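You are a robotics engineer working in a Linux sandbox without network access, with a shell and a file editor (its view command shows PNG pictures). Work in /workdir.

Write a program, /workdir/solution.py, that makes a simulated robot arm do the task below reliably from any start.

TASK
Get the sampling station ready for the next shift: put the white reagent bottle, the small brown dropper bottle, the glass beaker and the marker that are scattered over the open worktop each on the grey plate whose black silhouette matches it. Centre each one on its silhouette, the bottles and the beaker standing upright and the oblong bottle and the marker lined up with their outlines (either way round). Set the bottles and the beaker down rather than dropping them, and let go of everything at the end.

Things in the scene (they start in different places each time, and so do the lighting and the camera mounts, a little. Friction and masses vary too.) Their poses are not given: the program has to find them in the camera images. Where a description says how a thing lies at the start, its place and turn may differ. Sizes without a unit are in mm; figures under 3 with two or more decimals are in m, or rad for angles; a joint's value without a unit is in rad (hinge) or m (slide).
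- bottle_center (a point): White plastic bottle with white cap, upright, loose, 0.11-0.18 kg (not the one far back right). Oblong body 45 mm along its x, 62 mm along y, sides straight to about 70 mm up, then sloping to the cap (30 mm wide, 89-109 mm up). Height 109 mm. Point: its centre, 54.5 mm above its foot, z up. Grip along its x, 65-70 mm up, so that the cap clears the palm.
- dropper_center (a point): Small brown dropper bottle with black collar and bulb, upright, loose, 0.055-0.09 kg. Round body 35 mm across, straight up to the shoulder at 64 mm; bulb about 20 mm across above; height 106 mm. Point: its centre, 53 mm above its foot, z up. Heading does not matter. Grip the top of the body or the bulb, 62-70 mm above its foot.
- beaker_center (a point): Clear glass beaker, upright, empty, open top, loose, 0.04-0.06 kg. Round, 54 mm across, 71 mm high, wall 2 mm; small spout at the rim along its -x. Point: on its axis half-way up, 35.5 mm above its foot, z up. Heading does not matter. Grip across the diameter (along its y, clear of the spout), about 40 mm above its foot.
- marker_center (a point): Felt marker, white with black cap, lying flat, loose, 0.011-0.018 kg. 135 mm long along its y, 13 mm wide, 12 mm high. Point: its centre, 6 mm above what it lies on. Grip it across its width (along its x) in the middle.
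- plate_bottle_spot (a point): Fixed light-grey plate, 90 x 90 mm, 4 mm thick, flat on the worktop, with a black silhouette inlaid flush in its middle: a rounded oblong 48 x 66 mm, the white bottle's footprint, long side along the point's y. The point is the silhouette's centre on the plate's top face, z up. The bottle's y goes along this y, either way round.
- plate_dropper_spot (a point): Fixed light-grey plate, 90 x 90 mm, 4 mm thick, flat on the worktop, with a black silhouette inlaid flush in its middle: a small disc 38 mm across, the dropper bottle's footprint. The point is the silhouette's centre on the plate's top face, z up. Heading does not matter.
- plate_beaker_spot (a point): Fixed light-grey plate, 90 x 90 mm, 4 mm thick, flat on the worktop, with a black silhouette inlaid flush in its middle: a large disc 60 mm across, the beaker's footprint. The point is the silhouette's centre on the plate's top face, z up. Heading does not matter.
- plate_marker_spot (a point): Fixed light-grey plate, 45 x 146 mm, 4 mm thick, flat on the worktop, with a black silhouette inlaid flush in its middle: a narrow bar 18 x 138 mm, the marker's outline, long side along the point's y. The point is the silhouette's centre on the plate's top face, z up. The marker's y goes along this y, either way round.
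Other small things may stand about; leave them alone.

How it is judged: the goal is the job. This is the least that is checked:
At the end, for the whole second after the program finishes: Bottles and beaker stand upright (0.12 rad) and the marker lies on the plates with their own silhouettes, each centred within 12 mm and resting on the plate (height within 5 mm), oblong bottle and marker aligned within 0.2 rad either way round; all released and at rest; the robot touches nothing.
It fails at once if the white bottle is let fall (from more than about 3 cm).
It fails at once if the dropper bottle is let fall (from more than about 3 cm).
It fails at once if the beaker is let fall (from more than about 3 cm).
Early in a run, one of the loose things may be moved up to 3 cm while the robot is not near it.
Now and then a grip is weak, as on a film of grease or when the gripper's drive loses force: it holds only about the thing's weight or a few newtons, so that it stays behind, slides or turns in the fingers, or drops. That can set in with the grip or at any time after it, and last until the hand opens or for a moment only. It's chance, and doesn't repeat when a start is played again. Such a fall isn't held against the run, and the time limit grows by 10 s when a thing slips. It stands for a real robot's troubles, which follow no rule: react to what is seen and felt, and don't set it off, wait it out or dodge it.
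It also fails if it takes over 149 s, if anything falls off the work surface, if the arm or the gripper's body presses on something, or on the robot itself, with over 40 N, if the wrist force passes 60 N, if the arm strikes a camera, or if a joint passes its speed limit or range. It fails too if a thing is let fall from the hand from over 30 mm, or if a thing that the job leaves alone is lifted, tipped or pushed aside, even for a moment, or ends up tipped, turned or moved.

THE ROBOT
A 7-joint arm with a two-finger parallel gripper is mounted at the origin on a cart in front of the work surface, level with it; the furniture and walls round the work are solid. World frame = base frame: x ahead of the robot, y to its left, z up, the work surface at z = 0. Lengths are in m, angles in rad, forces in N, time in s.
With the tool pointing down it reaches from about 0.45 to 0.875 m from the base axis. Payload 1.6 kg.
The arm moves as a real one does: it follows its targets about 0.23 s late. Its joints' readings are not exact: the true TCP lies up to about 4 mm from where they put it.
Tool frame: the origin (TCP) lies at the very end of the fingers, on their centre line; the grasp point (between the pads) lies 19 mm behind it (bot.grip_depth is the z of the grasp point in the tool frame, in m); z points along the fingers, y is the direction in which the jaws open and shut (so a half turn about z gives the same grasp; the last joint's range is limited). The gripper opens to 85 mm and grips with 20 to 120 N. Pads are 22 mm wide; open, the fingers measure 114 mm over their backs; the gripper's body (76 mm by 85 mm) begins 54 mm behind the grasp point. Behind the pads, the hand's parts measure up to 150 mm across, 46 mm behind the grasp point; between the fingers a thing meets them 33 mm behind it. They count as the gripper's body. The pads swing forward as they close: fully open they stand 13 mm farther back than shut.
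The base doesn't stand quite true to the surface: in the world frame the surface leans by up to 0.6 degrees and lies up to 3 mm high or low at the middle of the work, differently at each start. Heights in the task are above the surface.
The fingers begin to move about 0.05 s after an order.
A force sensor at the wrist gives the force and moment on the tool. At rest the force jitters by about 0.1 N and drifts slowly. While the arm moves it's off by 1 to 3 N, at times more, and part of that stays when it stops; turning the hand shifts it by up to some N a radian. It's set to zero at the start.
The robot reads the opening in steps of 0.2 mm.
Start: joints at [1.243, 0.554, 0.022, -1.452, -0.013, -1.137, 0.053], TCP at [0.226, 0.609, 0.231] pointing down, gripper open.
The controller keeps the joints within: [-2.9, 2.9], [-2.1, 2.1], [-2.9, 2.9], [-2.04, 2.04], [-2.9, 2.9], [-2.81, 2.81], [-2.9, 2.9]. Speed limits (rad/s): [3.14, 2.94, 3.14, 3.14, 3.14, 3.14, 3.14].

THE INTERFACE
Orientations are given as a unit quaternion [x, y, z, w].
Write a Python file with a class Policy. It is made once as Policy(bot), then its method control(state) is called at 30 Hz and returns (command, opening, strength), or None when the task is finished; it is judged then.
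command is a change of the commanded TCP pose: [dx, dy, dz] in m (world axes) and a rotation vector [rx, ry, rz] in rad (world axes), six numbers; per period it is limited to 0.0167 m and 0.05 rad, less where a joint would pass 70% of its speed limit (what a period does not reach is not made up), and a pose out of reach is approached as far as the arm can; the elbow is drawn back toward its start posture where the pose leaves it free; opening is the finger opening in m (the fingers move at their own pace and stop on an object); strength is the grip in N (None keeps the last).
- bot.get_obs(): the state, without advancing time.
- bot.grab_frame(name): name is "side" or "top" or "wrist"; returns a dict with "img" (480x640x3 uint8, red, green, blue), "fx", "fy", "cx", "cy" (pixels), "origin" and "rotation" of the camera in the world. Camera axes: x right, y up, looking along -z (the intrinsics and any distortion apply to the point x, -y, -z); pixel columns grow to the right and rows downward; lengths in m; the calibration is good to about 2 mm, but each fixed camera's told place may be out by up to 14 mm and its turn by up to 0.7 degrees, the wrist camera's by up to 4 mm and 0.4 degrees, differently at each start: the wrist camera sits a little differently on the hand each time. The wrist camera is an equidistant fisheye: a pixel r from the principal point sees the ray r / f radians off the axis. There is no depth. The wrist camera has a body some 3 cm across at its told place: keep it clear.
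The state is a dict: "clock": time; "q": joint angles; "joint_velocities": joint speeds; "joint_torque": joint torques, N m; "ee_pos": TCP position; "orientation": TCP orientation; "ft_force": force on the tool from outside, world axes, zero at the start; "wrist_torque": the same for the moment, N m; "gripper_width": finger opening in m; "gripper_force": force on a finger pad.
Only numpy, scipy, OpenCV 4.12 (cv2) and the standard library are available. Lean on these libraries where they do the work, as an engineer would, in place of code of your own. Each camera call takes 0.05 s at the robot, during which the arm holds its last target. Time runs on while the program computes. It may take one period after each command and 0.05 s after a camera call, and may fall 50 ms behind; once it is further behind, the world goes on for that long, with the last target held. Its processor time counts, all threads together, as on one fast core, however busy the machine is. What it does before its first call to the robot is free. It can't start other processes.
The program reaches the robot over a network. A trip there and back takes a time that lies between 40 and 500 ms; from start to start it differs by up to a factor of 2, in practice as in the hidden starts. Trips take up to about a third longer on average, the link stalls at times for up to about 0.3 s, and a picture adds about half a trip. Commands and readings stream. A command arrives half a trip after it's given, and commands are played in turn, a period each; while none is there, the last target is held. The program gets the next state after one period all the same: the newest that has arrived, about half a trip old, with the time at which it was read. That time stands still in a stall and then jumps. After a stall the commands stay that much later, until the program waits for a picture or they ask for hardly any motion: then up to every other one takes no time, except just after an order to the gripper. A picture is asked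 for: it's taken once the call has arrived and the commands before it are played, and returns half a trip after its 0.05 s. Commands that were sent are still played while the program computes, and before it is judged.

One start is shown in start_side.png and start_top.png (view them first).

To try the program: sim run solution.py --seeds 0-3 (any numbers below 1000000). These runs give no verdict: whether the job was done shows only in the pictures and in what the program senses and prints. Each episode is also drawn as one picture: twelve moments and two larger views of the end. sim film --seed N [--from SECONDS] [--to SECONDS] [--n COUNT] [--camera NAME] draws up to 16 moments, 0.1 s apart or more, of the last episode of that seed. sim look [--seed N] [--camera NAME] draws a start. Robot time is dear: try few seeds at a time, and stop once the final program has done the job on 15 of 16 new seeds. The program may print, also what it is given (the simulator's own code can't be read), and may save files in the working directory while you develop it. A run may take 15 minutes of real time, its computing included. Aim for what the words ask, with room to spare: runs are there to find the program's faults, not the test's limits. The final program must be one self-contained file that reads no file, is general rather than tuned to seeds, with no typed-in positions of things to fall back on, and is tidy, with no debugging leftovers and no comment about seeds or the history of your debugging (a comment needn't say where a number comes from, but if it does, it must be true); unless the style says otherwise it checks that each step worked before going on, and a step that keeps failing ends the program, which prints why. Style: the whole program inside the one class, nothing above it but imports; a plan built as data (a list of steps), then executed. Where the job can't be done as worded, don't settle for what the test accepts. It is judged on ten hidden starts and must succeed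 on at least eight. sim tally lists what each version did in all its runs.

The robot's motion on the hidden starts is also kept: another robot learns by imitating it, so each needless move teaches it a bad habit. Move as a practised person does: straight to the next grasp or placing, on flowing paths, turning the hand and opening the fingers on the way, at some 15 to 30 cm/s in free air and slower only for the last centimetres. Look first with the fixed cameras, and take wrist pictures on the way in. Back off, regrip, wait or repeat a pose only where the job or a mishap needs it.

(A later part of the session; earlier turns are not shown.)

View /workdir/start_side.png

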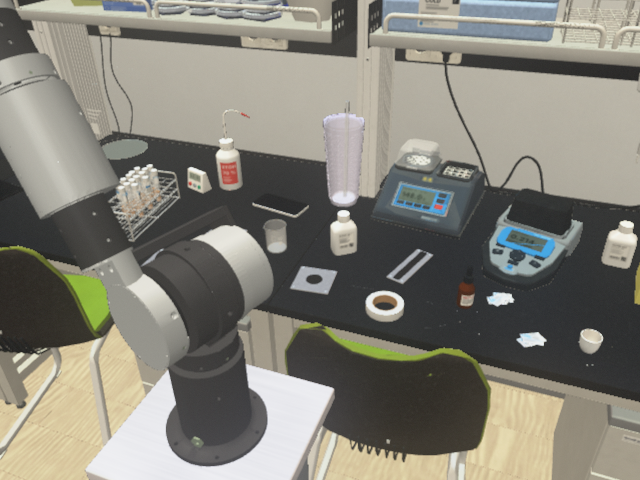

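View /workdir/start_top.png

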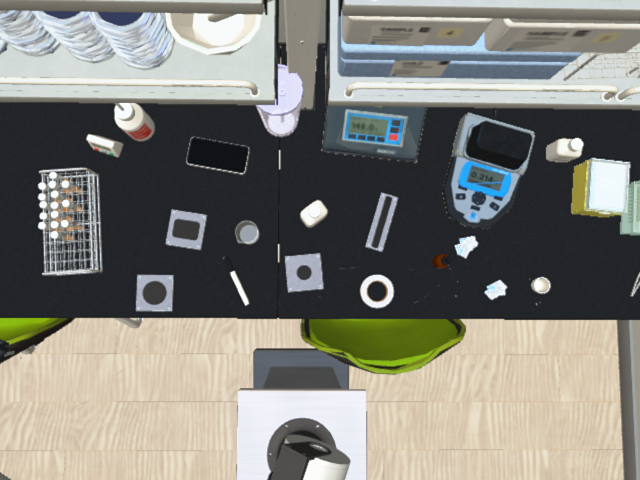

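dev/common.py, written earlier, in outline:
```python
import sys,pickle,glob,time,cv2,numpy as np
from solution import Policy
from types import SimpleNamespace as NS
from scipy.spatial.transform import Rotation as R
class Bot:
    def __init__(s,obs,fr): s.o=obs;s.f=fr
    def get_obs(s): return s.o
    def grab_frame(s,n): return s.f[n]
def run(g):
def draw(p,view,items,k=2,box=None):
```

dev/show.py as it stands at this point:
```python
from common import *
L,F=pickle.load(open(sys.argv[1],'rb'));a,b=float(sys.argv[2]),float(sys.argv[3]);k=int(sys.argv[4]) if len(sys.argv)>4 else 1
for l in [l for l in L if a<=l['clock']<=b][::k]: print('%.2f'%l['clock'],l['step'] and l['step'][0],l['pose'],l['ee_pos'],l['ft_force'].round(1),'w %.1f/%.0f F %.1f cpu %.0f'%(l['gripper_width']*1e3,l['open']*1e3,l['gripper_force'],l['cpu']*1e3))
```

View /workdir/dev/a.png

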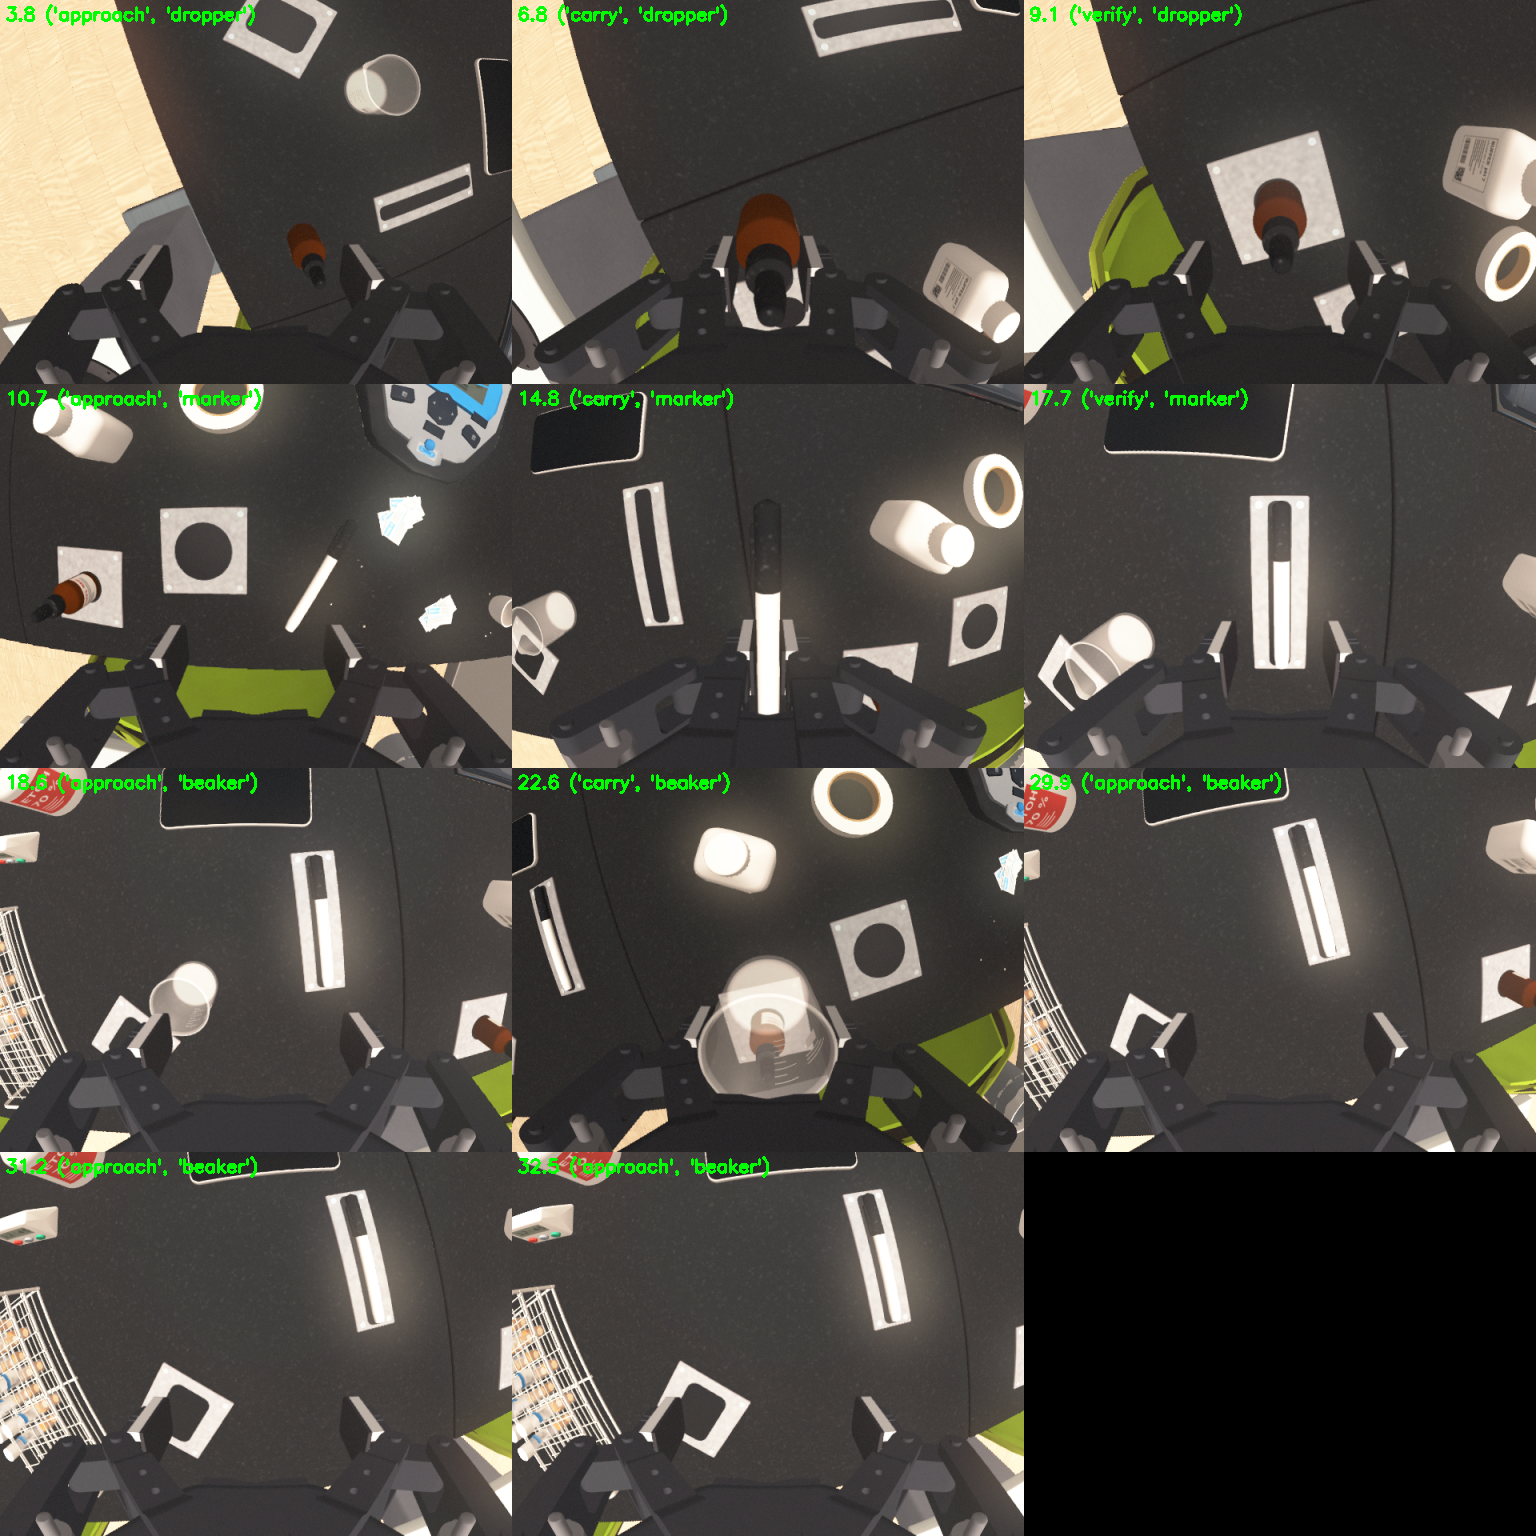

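```bash
cd /workdir; cat > dev/fr2.py <<'E'
from common import *
ims=[]
for fn in sys.argv[1:]:
  L,F=pickle.load(open(fn,'rb'))
  for f in F:
    if f['step'] and f['step'][0] in('carry','verify') and f['step'][1]!='marker':
        im=f['img'][100:480,130:510,::-1].copy();cv2.putText(im,'%.1f %s'%(f['st']['clock'],f['step']),(5,20),0,.6,(0,255,0),2);ims.append(im)
cv2.imwrite('dev/a.png',tile(ims,4))
E
python3 dev/fr2.py data/run_1799221201138.pkl data/run_1799221212767.pkl;python3 dev/show.py data/run_1799221201138.pkl 17.3 18.7;python3 dev/show.py data/run_1799221212767.pkl 34.5 35.6 2;python3 dev/show.py data/run_1799221212767.pkl 25.4 26.4 2; python3 dev/show.py data/run_1799221212767.pkl 0 2 3
```

View /workdir/dev/a.png

```text
17.31 set_down [0.5806 0.1837 0.0587 0.7999 0.    ] [0.5811 0.1842 0.1064] [-0.9  0.1 -1.4] w 42.9/0 F 25.6 cpu 0
17.34 set_down [0.5806 0.1837 0.0583 0.7999 0.    ] [0.5811 0.1842 0.0999] [ 0.2 -0.4 -2. ] w 42.9/0 F 25.6 cpu 0
17.38 set_down [0.5806 0.1837 0.0582 0.7999 0.    ] [0.581  0.1842 0.0937] [-0.  -0.2 -2.3] w 42.9/0 F 25.6 cpu 0
17.41 set_down [0.5806 0.1837 0.0581 0.7999 0.    ] [0.5808 0.1842 0.0878] [-0.  -0.1 -2.3] w 42.9/0 F 25.6 cpu 1
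17.44 set_down [0.5806 0.1837 0.0581 0.7999 0.    ] [0.5807 0.1841 0.0823] [-0.1 -0.5 -2.8] w 42.9/0 F 25.6 cpu 0
17.47 set_down [0.5806 0.1837 0.0581 0.7999 0.    ] [0.5805 0.1842 0.0786] [ 0.5 -0.1 -2.4] w 42.9/0 F 25.6 cpu 1
17.51 set_down [0.5806 0.1837 0.0581 0.7999 0.    ] [0.5803 0.1841 0.0731] [ 0.2  0.2 -2.8] w 42.9/0 F 25.6 cpu 0
17.53 set_down [0.5806 0.1837 0.0581 0.7999 0.    ] [0.5802 0.1841 0.0704] [ 0.3  0.5 -3.2] w 42.9/0 F 25.6 cpu 0
17.57 set_down [0.5806 0.1837 0.0581 0.7999 0.    ] [0.5802 0.184  0.0674] [-0.1  1.2 -3. ] w 42.9/0 F 25.6 cpu 0
17.61 set_down [0.5806 0.1837 0.0581 0.7999 0.    ] [0.5802 0.184  0.0645] [ 0.1  0.6 -2.3] w 42.9/0 F 25.6 cpu 1
17.63 set_down [0.5806 0.1837 0.0581 0.7999 0.    ] [0.5803 0.1839 0.0633] [ 0.1  0.5 -2.3] w 42.9/0 F 25.6 cpu 0
17.68 set_down [0.5806 0.1837 0.0581 0.7999 0.    ] [0.5804 0.1839 0.0618] [-0.3  0.3 -1.8] w 42.9/0 F 25.6 cpu 0
17.71 set_down [0.5806 0.1837 0.0581 0.7999 0.    ] [0.5806 0.184  0.0611] [-0.4  0.2 -1.5] w 42.9/0 F 25.6 cpu 1
17.74 set_down [0.5806 0.1837 0.0581 0.7999 0.    ] [0.5807 0.184  0.0606] [-0.3  0.2 -1.4] w 42.9/0 F 25.6 cpu 0
17.77 set_down [0.5806 0.1837 0.0581 0.7999 0.    ] [0.5808 0.1841 0.0603] [-0.2  0.3 -1.5] w 42.9/0 F 25.6 cpu 0
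17.80 set_down [0.5806 0.1837 0.0579 0.7999 0.    ] [0.5808 0.1841 0.0601] [ 0.   0.4 -1.1] w 42.9/0 F 25.6 cpu 0
17.84 set_down [0.5806 0.1837 0.0576 0.7999 0.    ] [0.5809 0.1842 0.0598] [-0.   0.5 -1.2] w 42.9/0 F 25.6 cpu 0
17.88 set_down [0.5806 0.1837 0.0575 0.7999 0.    ] [0.581  0.1841 0.0597] [ 0.1  0.4 -1.4] w 42.9/0 F 25.6 cpu 0
17.91 set_down [0.5806 0.1837 0.0573 0.7999 0.    ] [0.581  0.1841 0.0595] [ 0.1  0.4 -1.4] w 42.9/0 F 25.6 cpu 0
17.93 set_down [0.5806 0.1837 0.0572 0.7999 0.    ] [0.581  0.184  0.0594] [ 0.1  0.4 -1.1] w 42.9/0 F 25.6 cpu 0
17.97 set_down [0.5806 0.1837 0.057  0.7999 0.    ] [0.581  0.184  0.0592] [ 0.1  0.3 -1.1] w 42.9/0 F 25.6 cpu 0
18.01 set_down [0.5806 0.1837 0.0568 0.7999 0.    ] [0.5809 0.1839 0.059 ] [ 0.1  0.3 -1.1] w 42.9/0 F 25.6 cpu 0
18.04 set_down [0.5806 0.1837 0.0567 0.7999 0.    ] [0.5809 0.1839 0.0589] [ 0.3  0.2 -1. ] w 42.9/0 F 25.6 cpu 0
18.07 set_down [0.5806 0.1837 0.0565 0.7999 0.    ] [0.5809 0.1839 0.0587] [ 0.2  0.5 -0.9] w 42.9/0 F 25.6 cpu 0
18.10 release [0.5806 0.1837 0.0588 0.7999 0.    ] [0.581  0.1839 0.0586] [0.3 0.6 1.6] w 42.9/85 F 25.8 cpu 0
18.14 release [0.5806 0.1837 0.0588 0.7999 0.    ] [0.5811 0.184  0.0585] [-0.   0.9  4. ] w 42.9/85 F 26.1 cpu 0
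18.18 release [0.5806 0.1837 0.0588 0.7999 0.    ] [0.5812 0.184  0.0585] [-0.2  1.   5. ] w 42.9/85 F 26.2 cpu 0
18.21 release [0.5806 0.1837 0.0588 0.7999 0.    ] [0.5812 0.1841 0.0585] [-1.2  0.9  6.8] w 42.9/85 F 26.3 cpu 0
18.24 release [0.5806 0.1837 0.0588 0.7999 0.    ] [0.5812 0.1841 0.0585] [-1.8  0.8  9.1] w 42.9/85 F 26.6 cpu 0
18.27 release [0.5806 0.1837 0.0588 0.7999 0.    ] [0.5812 0.1841 0.0584] [1.3 0.5 1.7] w 43.6/85 F 10.1 cpu 0
18.31 release [0.5806 0.1837 0.0588 0.7999 0.    ] [0.5813 0.184  0.0581] [ 0.5 -0.1  0.6] w 47.6/85 F 0.0 cpu 0
18.34 verify [0.5806 0.1837 0.0589 0.7999 0.    ] [0.581  0.1838 0.0578] [-0.  -0.3 -0. ] w 52.6/85 F 0.0 cpu 0
18.38 verify [0.5806 0.1837 0.0592 0.7999 0.    ] [0.5809 0.1838 0.0577] [ 0.1 -0.   0.3] w 57.3/85 F 0.0 cpu 1
18.38 verify [0.5806 0.1837 0.0599 0.7999 0.    ] [0.5809 0.1838 0.0577] [ 0.1 -0.   0.3] w 57.3/85 F 0.0 cpu 0
18.38 verify [0.5806 0.1837 0.0614 0.7999 0.    ] [0.5809 0.1838 0.0577] [ 0.1 -0.   0.3] w 57.3/85 F 0.0 cpu 0
18.38 verify [0.5806 0.1837 0.0638 0.7999 0.    ] [0.5809 0.1838 0.0577] [ 0.1 -0.   0.3] w 57.3/85 F 0.0 cpu 0
18.51 verify [0.5806 0.1837 0.0672 0.7999 0.    ] [0.5809 0.1837 0.0576] [ 0.2 -0.1  0.2] w 76.1/85 F 0.0 cpu 0
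18.53 verify [0.5806 0.1837 0.0717 0.7999 0.    ] [0.5808 0.1836 0.0576] [ 0.2 -0.1  0.4] w 79.4/85 F 0.0 cpu 0
18.57 verify [0.5806 0.1837 0.0771 0.7999 0.    ] [0.5807 0.1836 0.0575] [ 0.2 -0.   0.5] w 83.6/85 F 0.0 cpu 0
18.61 verify [0.5806 0.1837 0.0832 0.7999 0.    ] [0.5806 0.1836 0.0576] [ 0.1 -0.1  0.1] w 84.8/85 F 0.0 cpu 0
18.64 verify [0.5806 0.1837 0.0898 0.7999 0.    ] [0.5806 0.1836 0.0578] [0.  0.1 0.1] w 85.1/85 F 0.0 cpu 0
18.68 verify [0.5806 0.1837 0.0966 0.7999 0.    ] [0.5805 0.1836 0.058 ] [ 0.3  0.1 -0. ] w 85.1/85 F 0.0 cpu 0
18.70 verify [0.5806 0.1837 0.1035 0.7999 0.    ] [0.5805 0.1836 0.0583] [ 0.4 -0.1 -0.2] w 85.1/85 F 0.0 cpu 0
34.58 set_down [ 0.6237  0.3156  0.0309  0.1008 -0.    ] [0.6243 0.3163 0.0336] [-0.2 -0.1 -0.6] w 53.6/0 F 26.4 cpu 0
34.66 set_down [ 0.6237  0.3156  0.0309  0.1008 -0.    ] [0.6243 0.3163 0.0332] [-0.3 -0.  -0.6] w 53.6/0 F 26.4 cpu 1
34.73 set_down [ 0.6237  0.3156  0.0307  0.1008 -0.    ] [0.6243 0.3162 0.0329] [-0.1 -0.2 -0.5] w 53.6/0 F 26.4 cpu 0
34.79 set_down [ 0.6237  0.3156  0.0304  0.1008 -0.    ] [0.6242 0.3162 0.0326] [-0.3 -0.4 -0.4] w 53.6/0 F 26.4 cpu 0
34.85 set_down [ 0.6237  0.3156  0.0301  0.1008 -0.    ] [0.6241 0.3161 0.0323] [-0.4 -0.3 -0.4] w 53.6/0 F 26.4 cpu 0
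34.92 set_down [ 0.6237  0.3156  0.0299  0.1008 -0.    ] [0.6241 0.3161 0.0321] [-0.4 -0.3 -0.6] w 53.6/0 F 26.4 cpu 0
34.99 set_down [ 0.6237  0.3156  0.0297  0.1008 -0.    ] [0.624  0.3161 0.0319] [-0.5 -0.1 -0.4] w 53.6/0 F 26.4 cpu 0
35.06 set_down [ 0.6237  0.3156  0.0295  0.1008 -0.    ] [0.624  0.3161 0.0317] [-0.4 -0.4 -0.6] w 53.6/0 F 26.4 cpu 0
35.12 release [ 0.6237  0.3156  0.0318  0.1008 -0.    ] [0.624  0.3161 0.0316] [-0.7 -0.2  1.9] w 53.6/85 F 26.4 cpu 0
35.19 release [ 0.6237  0.3156  0.0318  0.1008 -0.    ] [0.6242 0.3162 0.0316] [-0.9 -0.2  4.4] w 53.6/85 F 26.4 cpu 1
35.25 release [ 0.6237  0.3156  0.0318  0.1008 -0.    ] [0.6244 0.3162 0.0316] [-1.1 -0.2  6.6] w 53.6/85 F 26.3 cpu 0
35.32 release [ 0.6237  0.3156  0.0318  0.1008 -0.    ] [0.6246 0.3162 0.0315] [-1.2 -0.3  8.7] w 53.6/85 F 26.3 cpu 0
35.39 verify [ 0.6237  0.3156  0.0319  0.1008 -0.    ] [0.6242 0.3161 0.031 ] [-0.6 -0.1  0.1] w 61.8/85 F 0.0 cpu 0
35.45 verify [ 0.6237  0.3156  0.033   0.1008 -0.    ] [0.6238 0.3161 0.0307] [-0.4 -0.3 -0.1] w 70.2/85 F 0.0 cpu 0
35.52 verify [ 0.6237  0.3156  0.0371  0.1008 -0.    ] [0.6239 0.3161 0.0306] [-0.3 -0.4 -0.1] w 79.1/85 F 0.0 cpu 1
35.59 verify [ 0.6237  0.3156  0.0454  0.1008 -0.    ] [0.6238 0.316  0.0309] [-0.4 -0.4 -0.1] w 84.8/85 F 0.0 cpu 0
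25.40 set_down [ 0.5957 -0.2239  0.0468  0.1008 -0.    ] [ 0.5843 -0.2187  0.0866] [-0.  -0.2 -0.4] w 29.8/0 F 22.4 cpu 0
25.47 set_down [ 0.5957 -0.2239  0.0455  0.1008 -0.    ] [ 0.5883 -0.2202  0.0824] [-0.7 -0.2  0. ] w 29.8/0 F 22.4 cpu 0
25.52 set_down [ 0.5957 -0.2239  0.0453  0.1008 -0.    ] [ 0.5913 -0.2212  0.0767] [-0.1 -0.5  0.4] w 29.8/0 F 22.4 cpu 0
25.60 set_down [ 0.5957 -0.2239  0.0453  0.1008 -0.    ] [ 0.5933 -0.222   0.0675] [-0.6 -0.5 -0.3] w 29.8/0 F 22.3 cpu 0
25.67 set_down [ 0.5957 -0.2239  0.0453  0.1008 -0.    ] [ 0.5948 -0.2226  0.0601] [ 0.2 -0.3 -0.5] w 29.8/0 F 22.3 cpu 0
25.73 set_down [ 0.5957 -0.2239  0.0453  0.1008 -0.    ] [ 0.5954 -0.2229  0.0549] [-0.4 -0.3 -0.7] w 29.8/0 F 22.3 cpu 0
25.80 set_down [ 0.5957 -0.2239  0.0453  0.1008 -0.    ] [ 0.5954 -0.2232  0.0505] [-0.4 -0.1 -0.9] w 29.8/0 F 22.3 cpu 1
25.87 set_down [ 0.5957 -0.2239  0.0453  0.1008 -0.    ] [ 0.5955 -0.2234  0.0484] [ 0.2 -0.2 -0.7] w 29.8/0 F 22.3 cpu 0
25.93 release [ 0.5957 -0.2239  0.0473  0.1008 -0.    ] [ 0.5955 -0.2235  0.0471] [-0.2 -0.2  3.3] w 29.8/70 F 23.9 cpu 2
26.00 release [ 0.5957 -0.2239  0.0473  0.1008 -0.    ] [ 0.5959 -0.2238  0.047 ] [-0.6  0.3  5.7] w 29.8/70 F 24.4 cpu 0
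26.07 release [ 0.5957 -0.2239  0.0473  0.1008 -0.    ] [ 0.5961 -0.2238  0.047 ] [-0.8  0.2  5.8] w 29.8/70 F 24.4 cpu 0
26.13 release [ 0.5957 -0.2239  0.0473  0.1008 -0.    ] [ 0.5962 -0.2238  0.047 ] [-1.   0.3  6.3] w 29.8/70 F 24.6 cpu 0
26.19 release [ 0.5957 -0.2239  0.0473  0.1008 -0.    ] [ 0.5962 -0.2237  0.0467] [ 0.  -0.5  0.3] w 36.7/70 F 0.0 cpu 0
26.27 verify [ 0.5957 -0.2239  0.0476  0.1008 -0.    ] [ 0.5959 -0.2233  0.0466] [-0.4 -0.4 -0. ] w 47.9/70 F 0.0 cpu 0
26.33 verify [ 0.5957 -0.2239  0.05    0.1008 -0.    ] [ 0.5959 -0.2234  0.0471] [-0.4 -0.2  0.1] w 57.8/70 F 0.0 cpu 0
26.37 verify [ 0.5957 -0.2239  0.0561  0.1008 -0.    ] [ 0.5959 -0.2234  0.0474] [-0.3 -0.4 -0.2] w 62.5/70 F 0.0 cpu 0
26.37 verify [ 0.5957 -0.2239  0.0664  0.1008 -0.    ] [ 0.5959 -0.2234  0.0474] [-0.3 -0.4 -0.2] w 62.5/70 F 0.0 cpu 0
26.37 verify [ 0.5957 -0.2239  0.0797  0.1008 -0.    ] [ 0.5959 -0.2234  0.0474] [-0.3 -0.4 -0.2] w 62.5/70 F 0.0 cpu 0
0.00 None [0.2262 0.6088 0.2304 1.2152 0.    ] [0.2262 0.6088 0.2304] [0. 0. 0.] w 85.3/85 F 0.0 cpu 39
0.42 None [0.2262 0.6088 0.2304 1.2152 0.    ] [0.2262 0.6088 0.2304] [-0.1 -0.   0. ] w 85.3/85 F 0.0 cpu 4
0.53 None [0.2262 0.6088 0.2304 1.2152 0.    ] [0.2262 0.6088 0.2304] [ 0.1 -0.   0.1] w 85.1/85 F 0.0 cpu 13
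0.63 None [0.2262 0.6088 0.2304 1.2152 0.    ] [0.2262 0.6088 0.2304] [0.  0.1 0. ] w 85.1/85 F 0.0 cpu 3
0.73 None [0.2262 0.6088 0.2304 1.2152 0.    ] [0.2262 0.6088 0.2304] [ 0. -0. -0.] w 85.1/85 F 0.0 cpu 26
0.83 None [0.2262 0.6088 0.2304 1.2152 0.    ] [0.2262 0.6088 0.2304] [ 0.  -0.1  0. ] w 85.1/85 F 0.0 cpu 3
0.93 None [0.2262 0.6088 0.2304 1.2152 0.    ] [0.2262 0.6088 0.2304] [-0.1 -0.   0.1] w 85.1/85 F 0.0 cpu 6
1.03 None [0.2262 0.6088 0.2304 1.2152 0.    ] [0.2262 0.6088 0.2304] [0.1 0.  0. ] w 85.1/85 F 0.0 cpu 7
1.13 None [0.2262 0.6088 0.2304 1.2152 0.    ] [0.2262 0.6088 0.2304] [ 0. -0.  0.] w 85.1/85 F 0.0 cpu 4
1.23 None [0.2262 0.6088 0.2304 1.2152 0.    ] [0.2262 0.6088 0.2304] [-0.  0.  0.] w 85.1/85 F 0.0 cpu 5
1.33 None [0.2262 0.6088 0.2304 1.2152 0.    ] [0.2262 0.6088 0.2304] [ 0.  -0.1  0. ] w 85.1/85 F 0.0 cpu 14
1.43 None [0.2262 0.6088 0.2304 1.2152 0.    ] [0.2262 0.6088 0.2304] [-0.  -0.1  0.1] w 85.1/85 F 0.0 cpu 2
1.53 None [0.2262 0.6088 0.2304 1.2152 0.    ] [0.2262 0.6088 0.2304] [ 0.  -0.1 -0. ] w 85.1/85 F 0.0 cpu 2
1.63 None [0.2262 0.6088 0.2304 1.2152 0.    ] [0.2262 0.6088 0.2304] [ 0.  -0.1  0.1] w 85.1/85 F 0.0 cpu 12
1.73 None [0.2262 0.6088 0.2304 1.2152 0.    ] [0.2262 0.6088 0.2304] [ 0. -0.  0.] w 85.1/85 F 0.0 cpu 8
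1.83 approach [0.2263 0.6087 0.2304 1.2149 0.    ] [0.2262 0.6088 0.2304] [ 0.1 -0.1  0. ] w 85.1/85 F 0.0 cpu 0
1.93 approach [0.2279 0.6071 0.23   1.2108 0.    ] [0.2262 0.6088 0.2304] [-0.1 -0.   0. ] w 85.1/85 F 0.0 cpu 1
```

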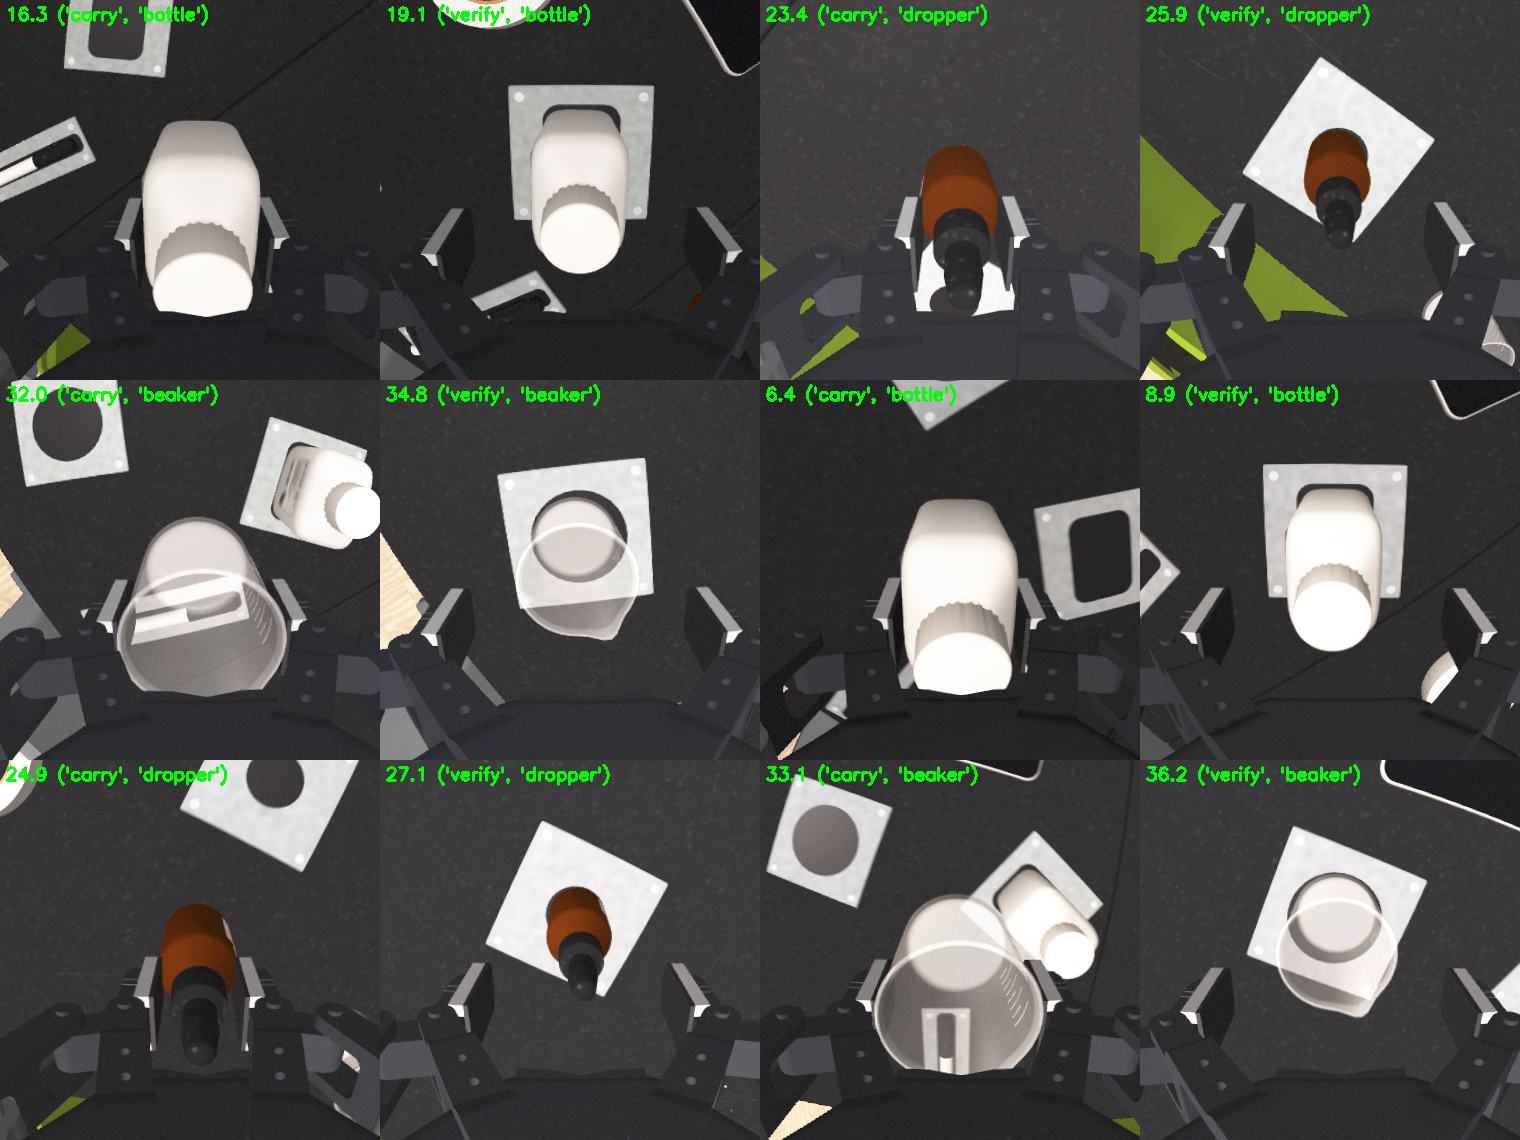

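```bash
cd /workdir; sim film --seed 1 --from 0 --to 7.5 --n 16 --camera top; python3 - <<'E'
import sys;sys.path.insert(0,'dev')
from common import *
for fn in sorted(glob.glob('data/run*')):
    L,F=pickle.load(open(fn,'rb'))
    for a,b in zip(F,F[1:]):
        if a['step'] and a['step'][0]=='approach':
            n=a['step'][1];print(fn[-10:],n,((b['mem']['things'][n].pos-a['mem']['things'][n].pos)*1e3).round(1))
E
```

```text
picture: /workdir/pics/part_0_1.png
201138.pkl marker [-12.2  -0.7   2.4]
201138.pkl bottle [1.3 0.2 1.3]
201138.pkl dropper [ 9.3 12.4  1.9]
201138.pkl beaker [ 1.5 -0.8  0.9]
212767.pkl bottle [-16.1 -10.3   0.4]
212767.pkl marker [-4.6 -0.2 -0.3]
212767.pkl marker [ 2.7  1.6 -1.2]
212767.pkl dropper [ 0.1  4.3 -3.1]
212767.pkl beaker [ 7.5 28.1 -4.5]
215103.pkl dropper [  5.  -22.   -4.2]
215103.pkl marker [-3.2  4.8 -0.9]
215103.pkl beaker [-1.8  3.  -3.7]
215103.pkl beaker [0. 0. 0.]
215103.pkl beaker [0. 0. 0.]
```

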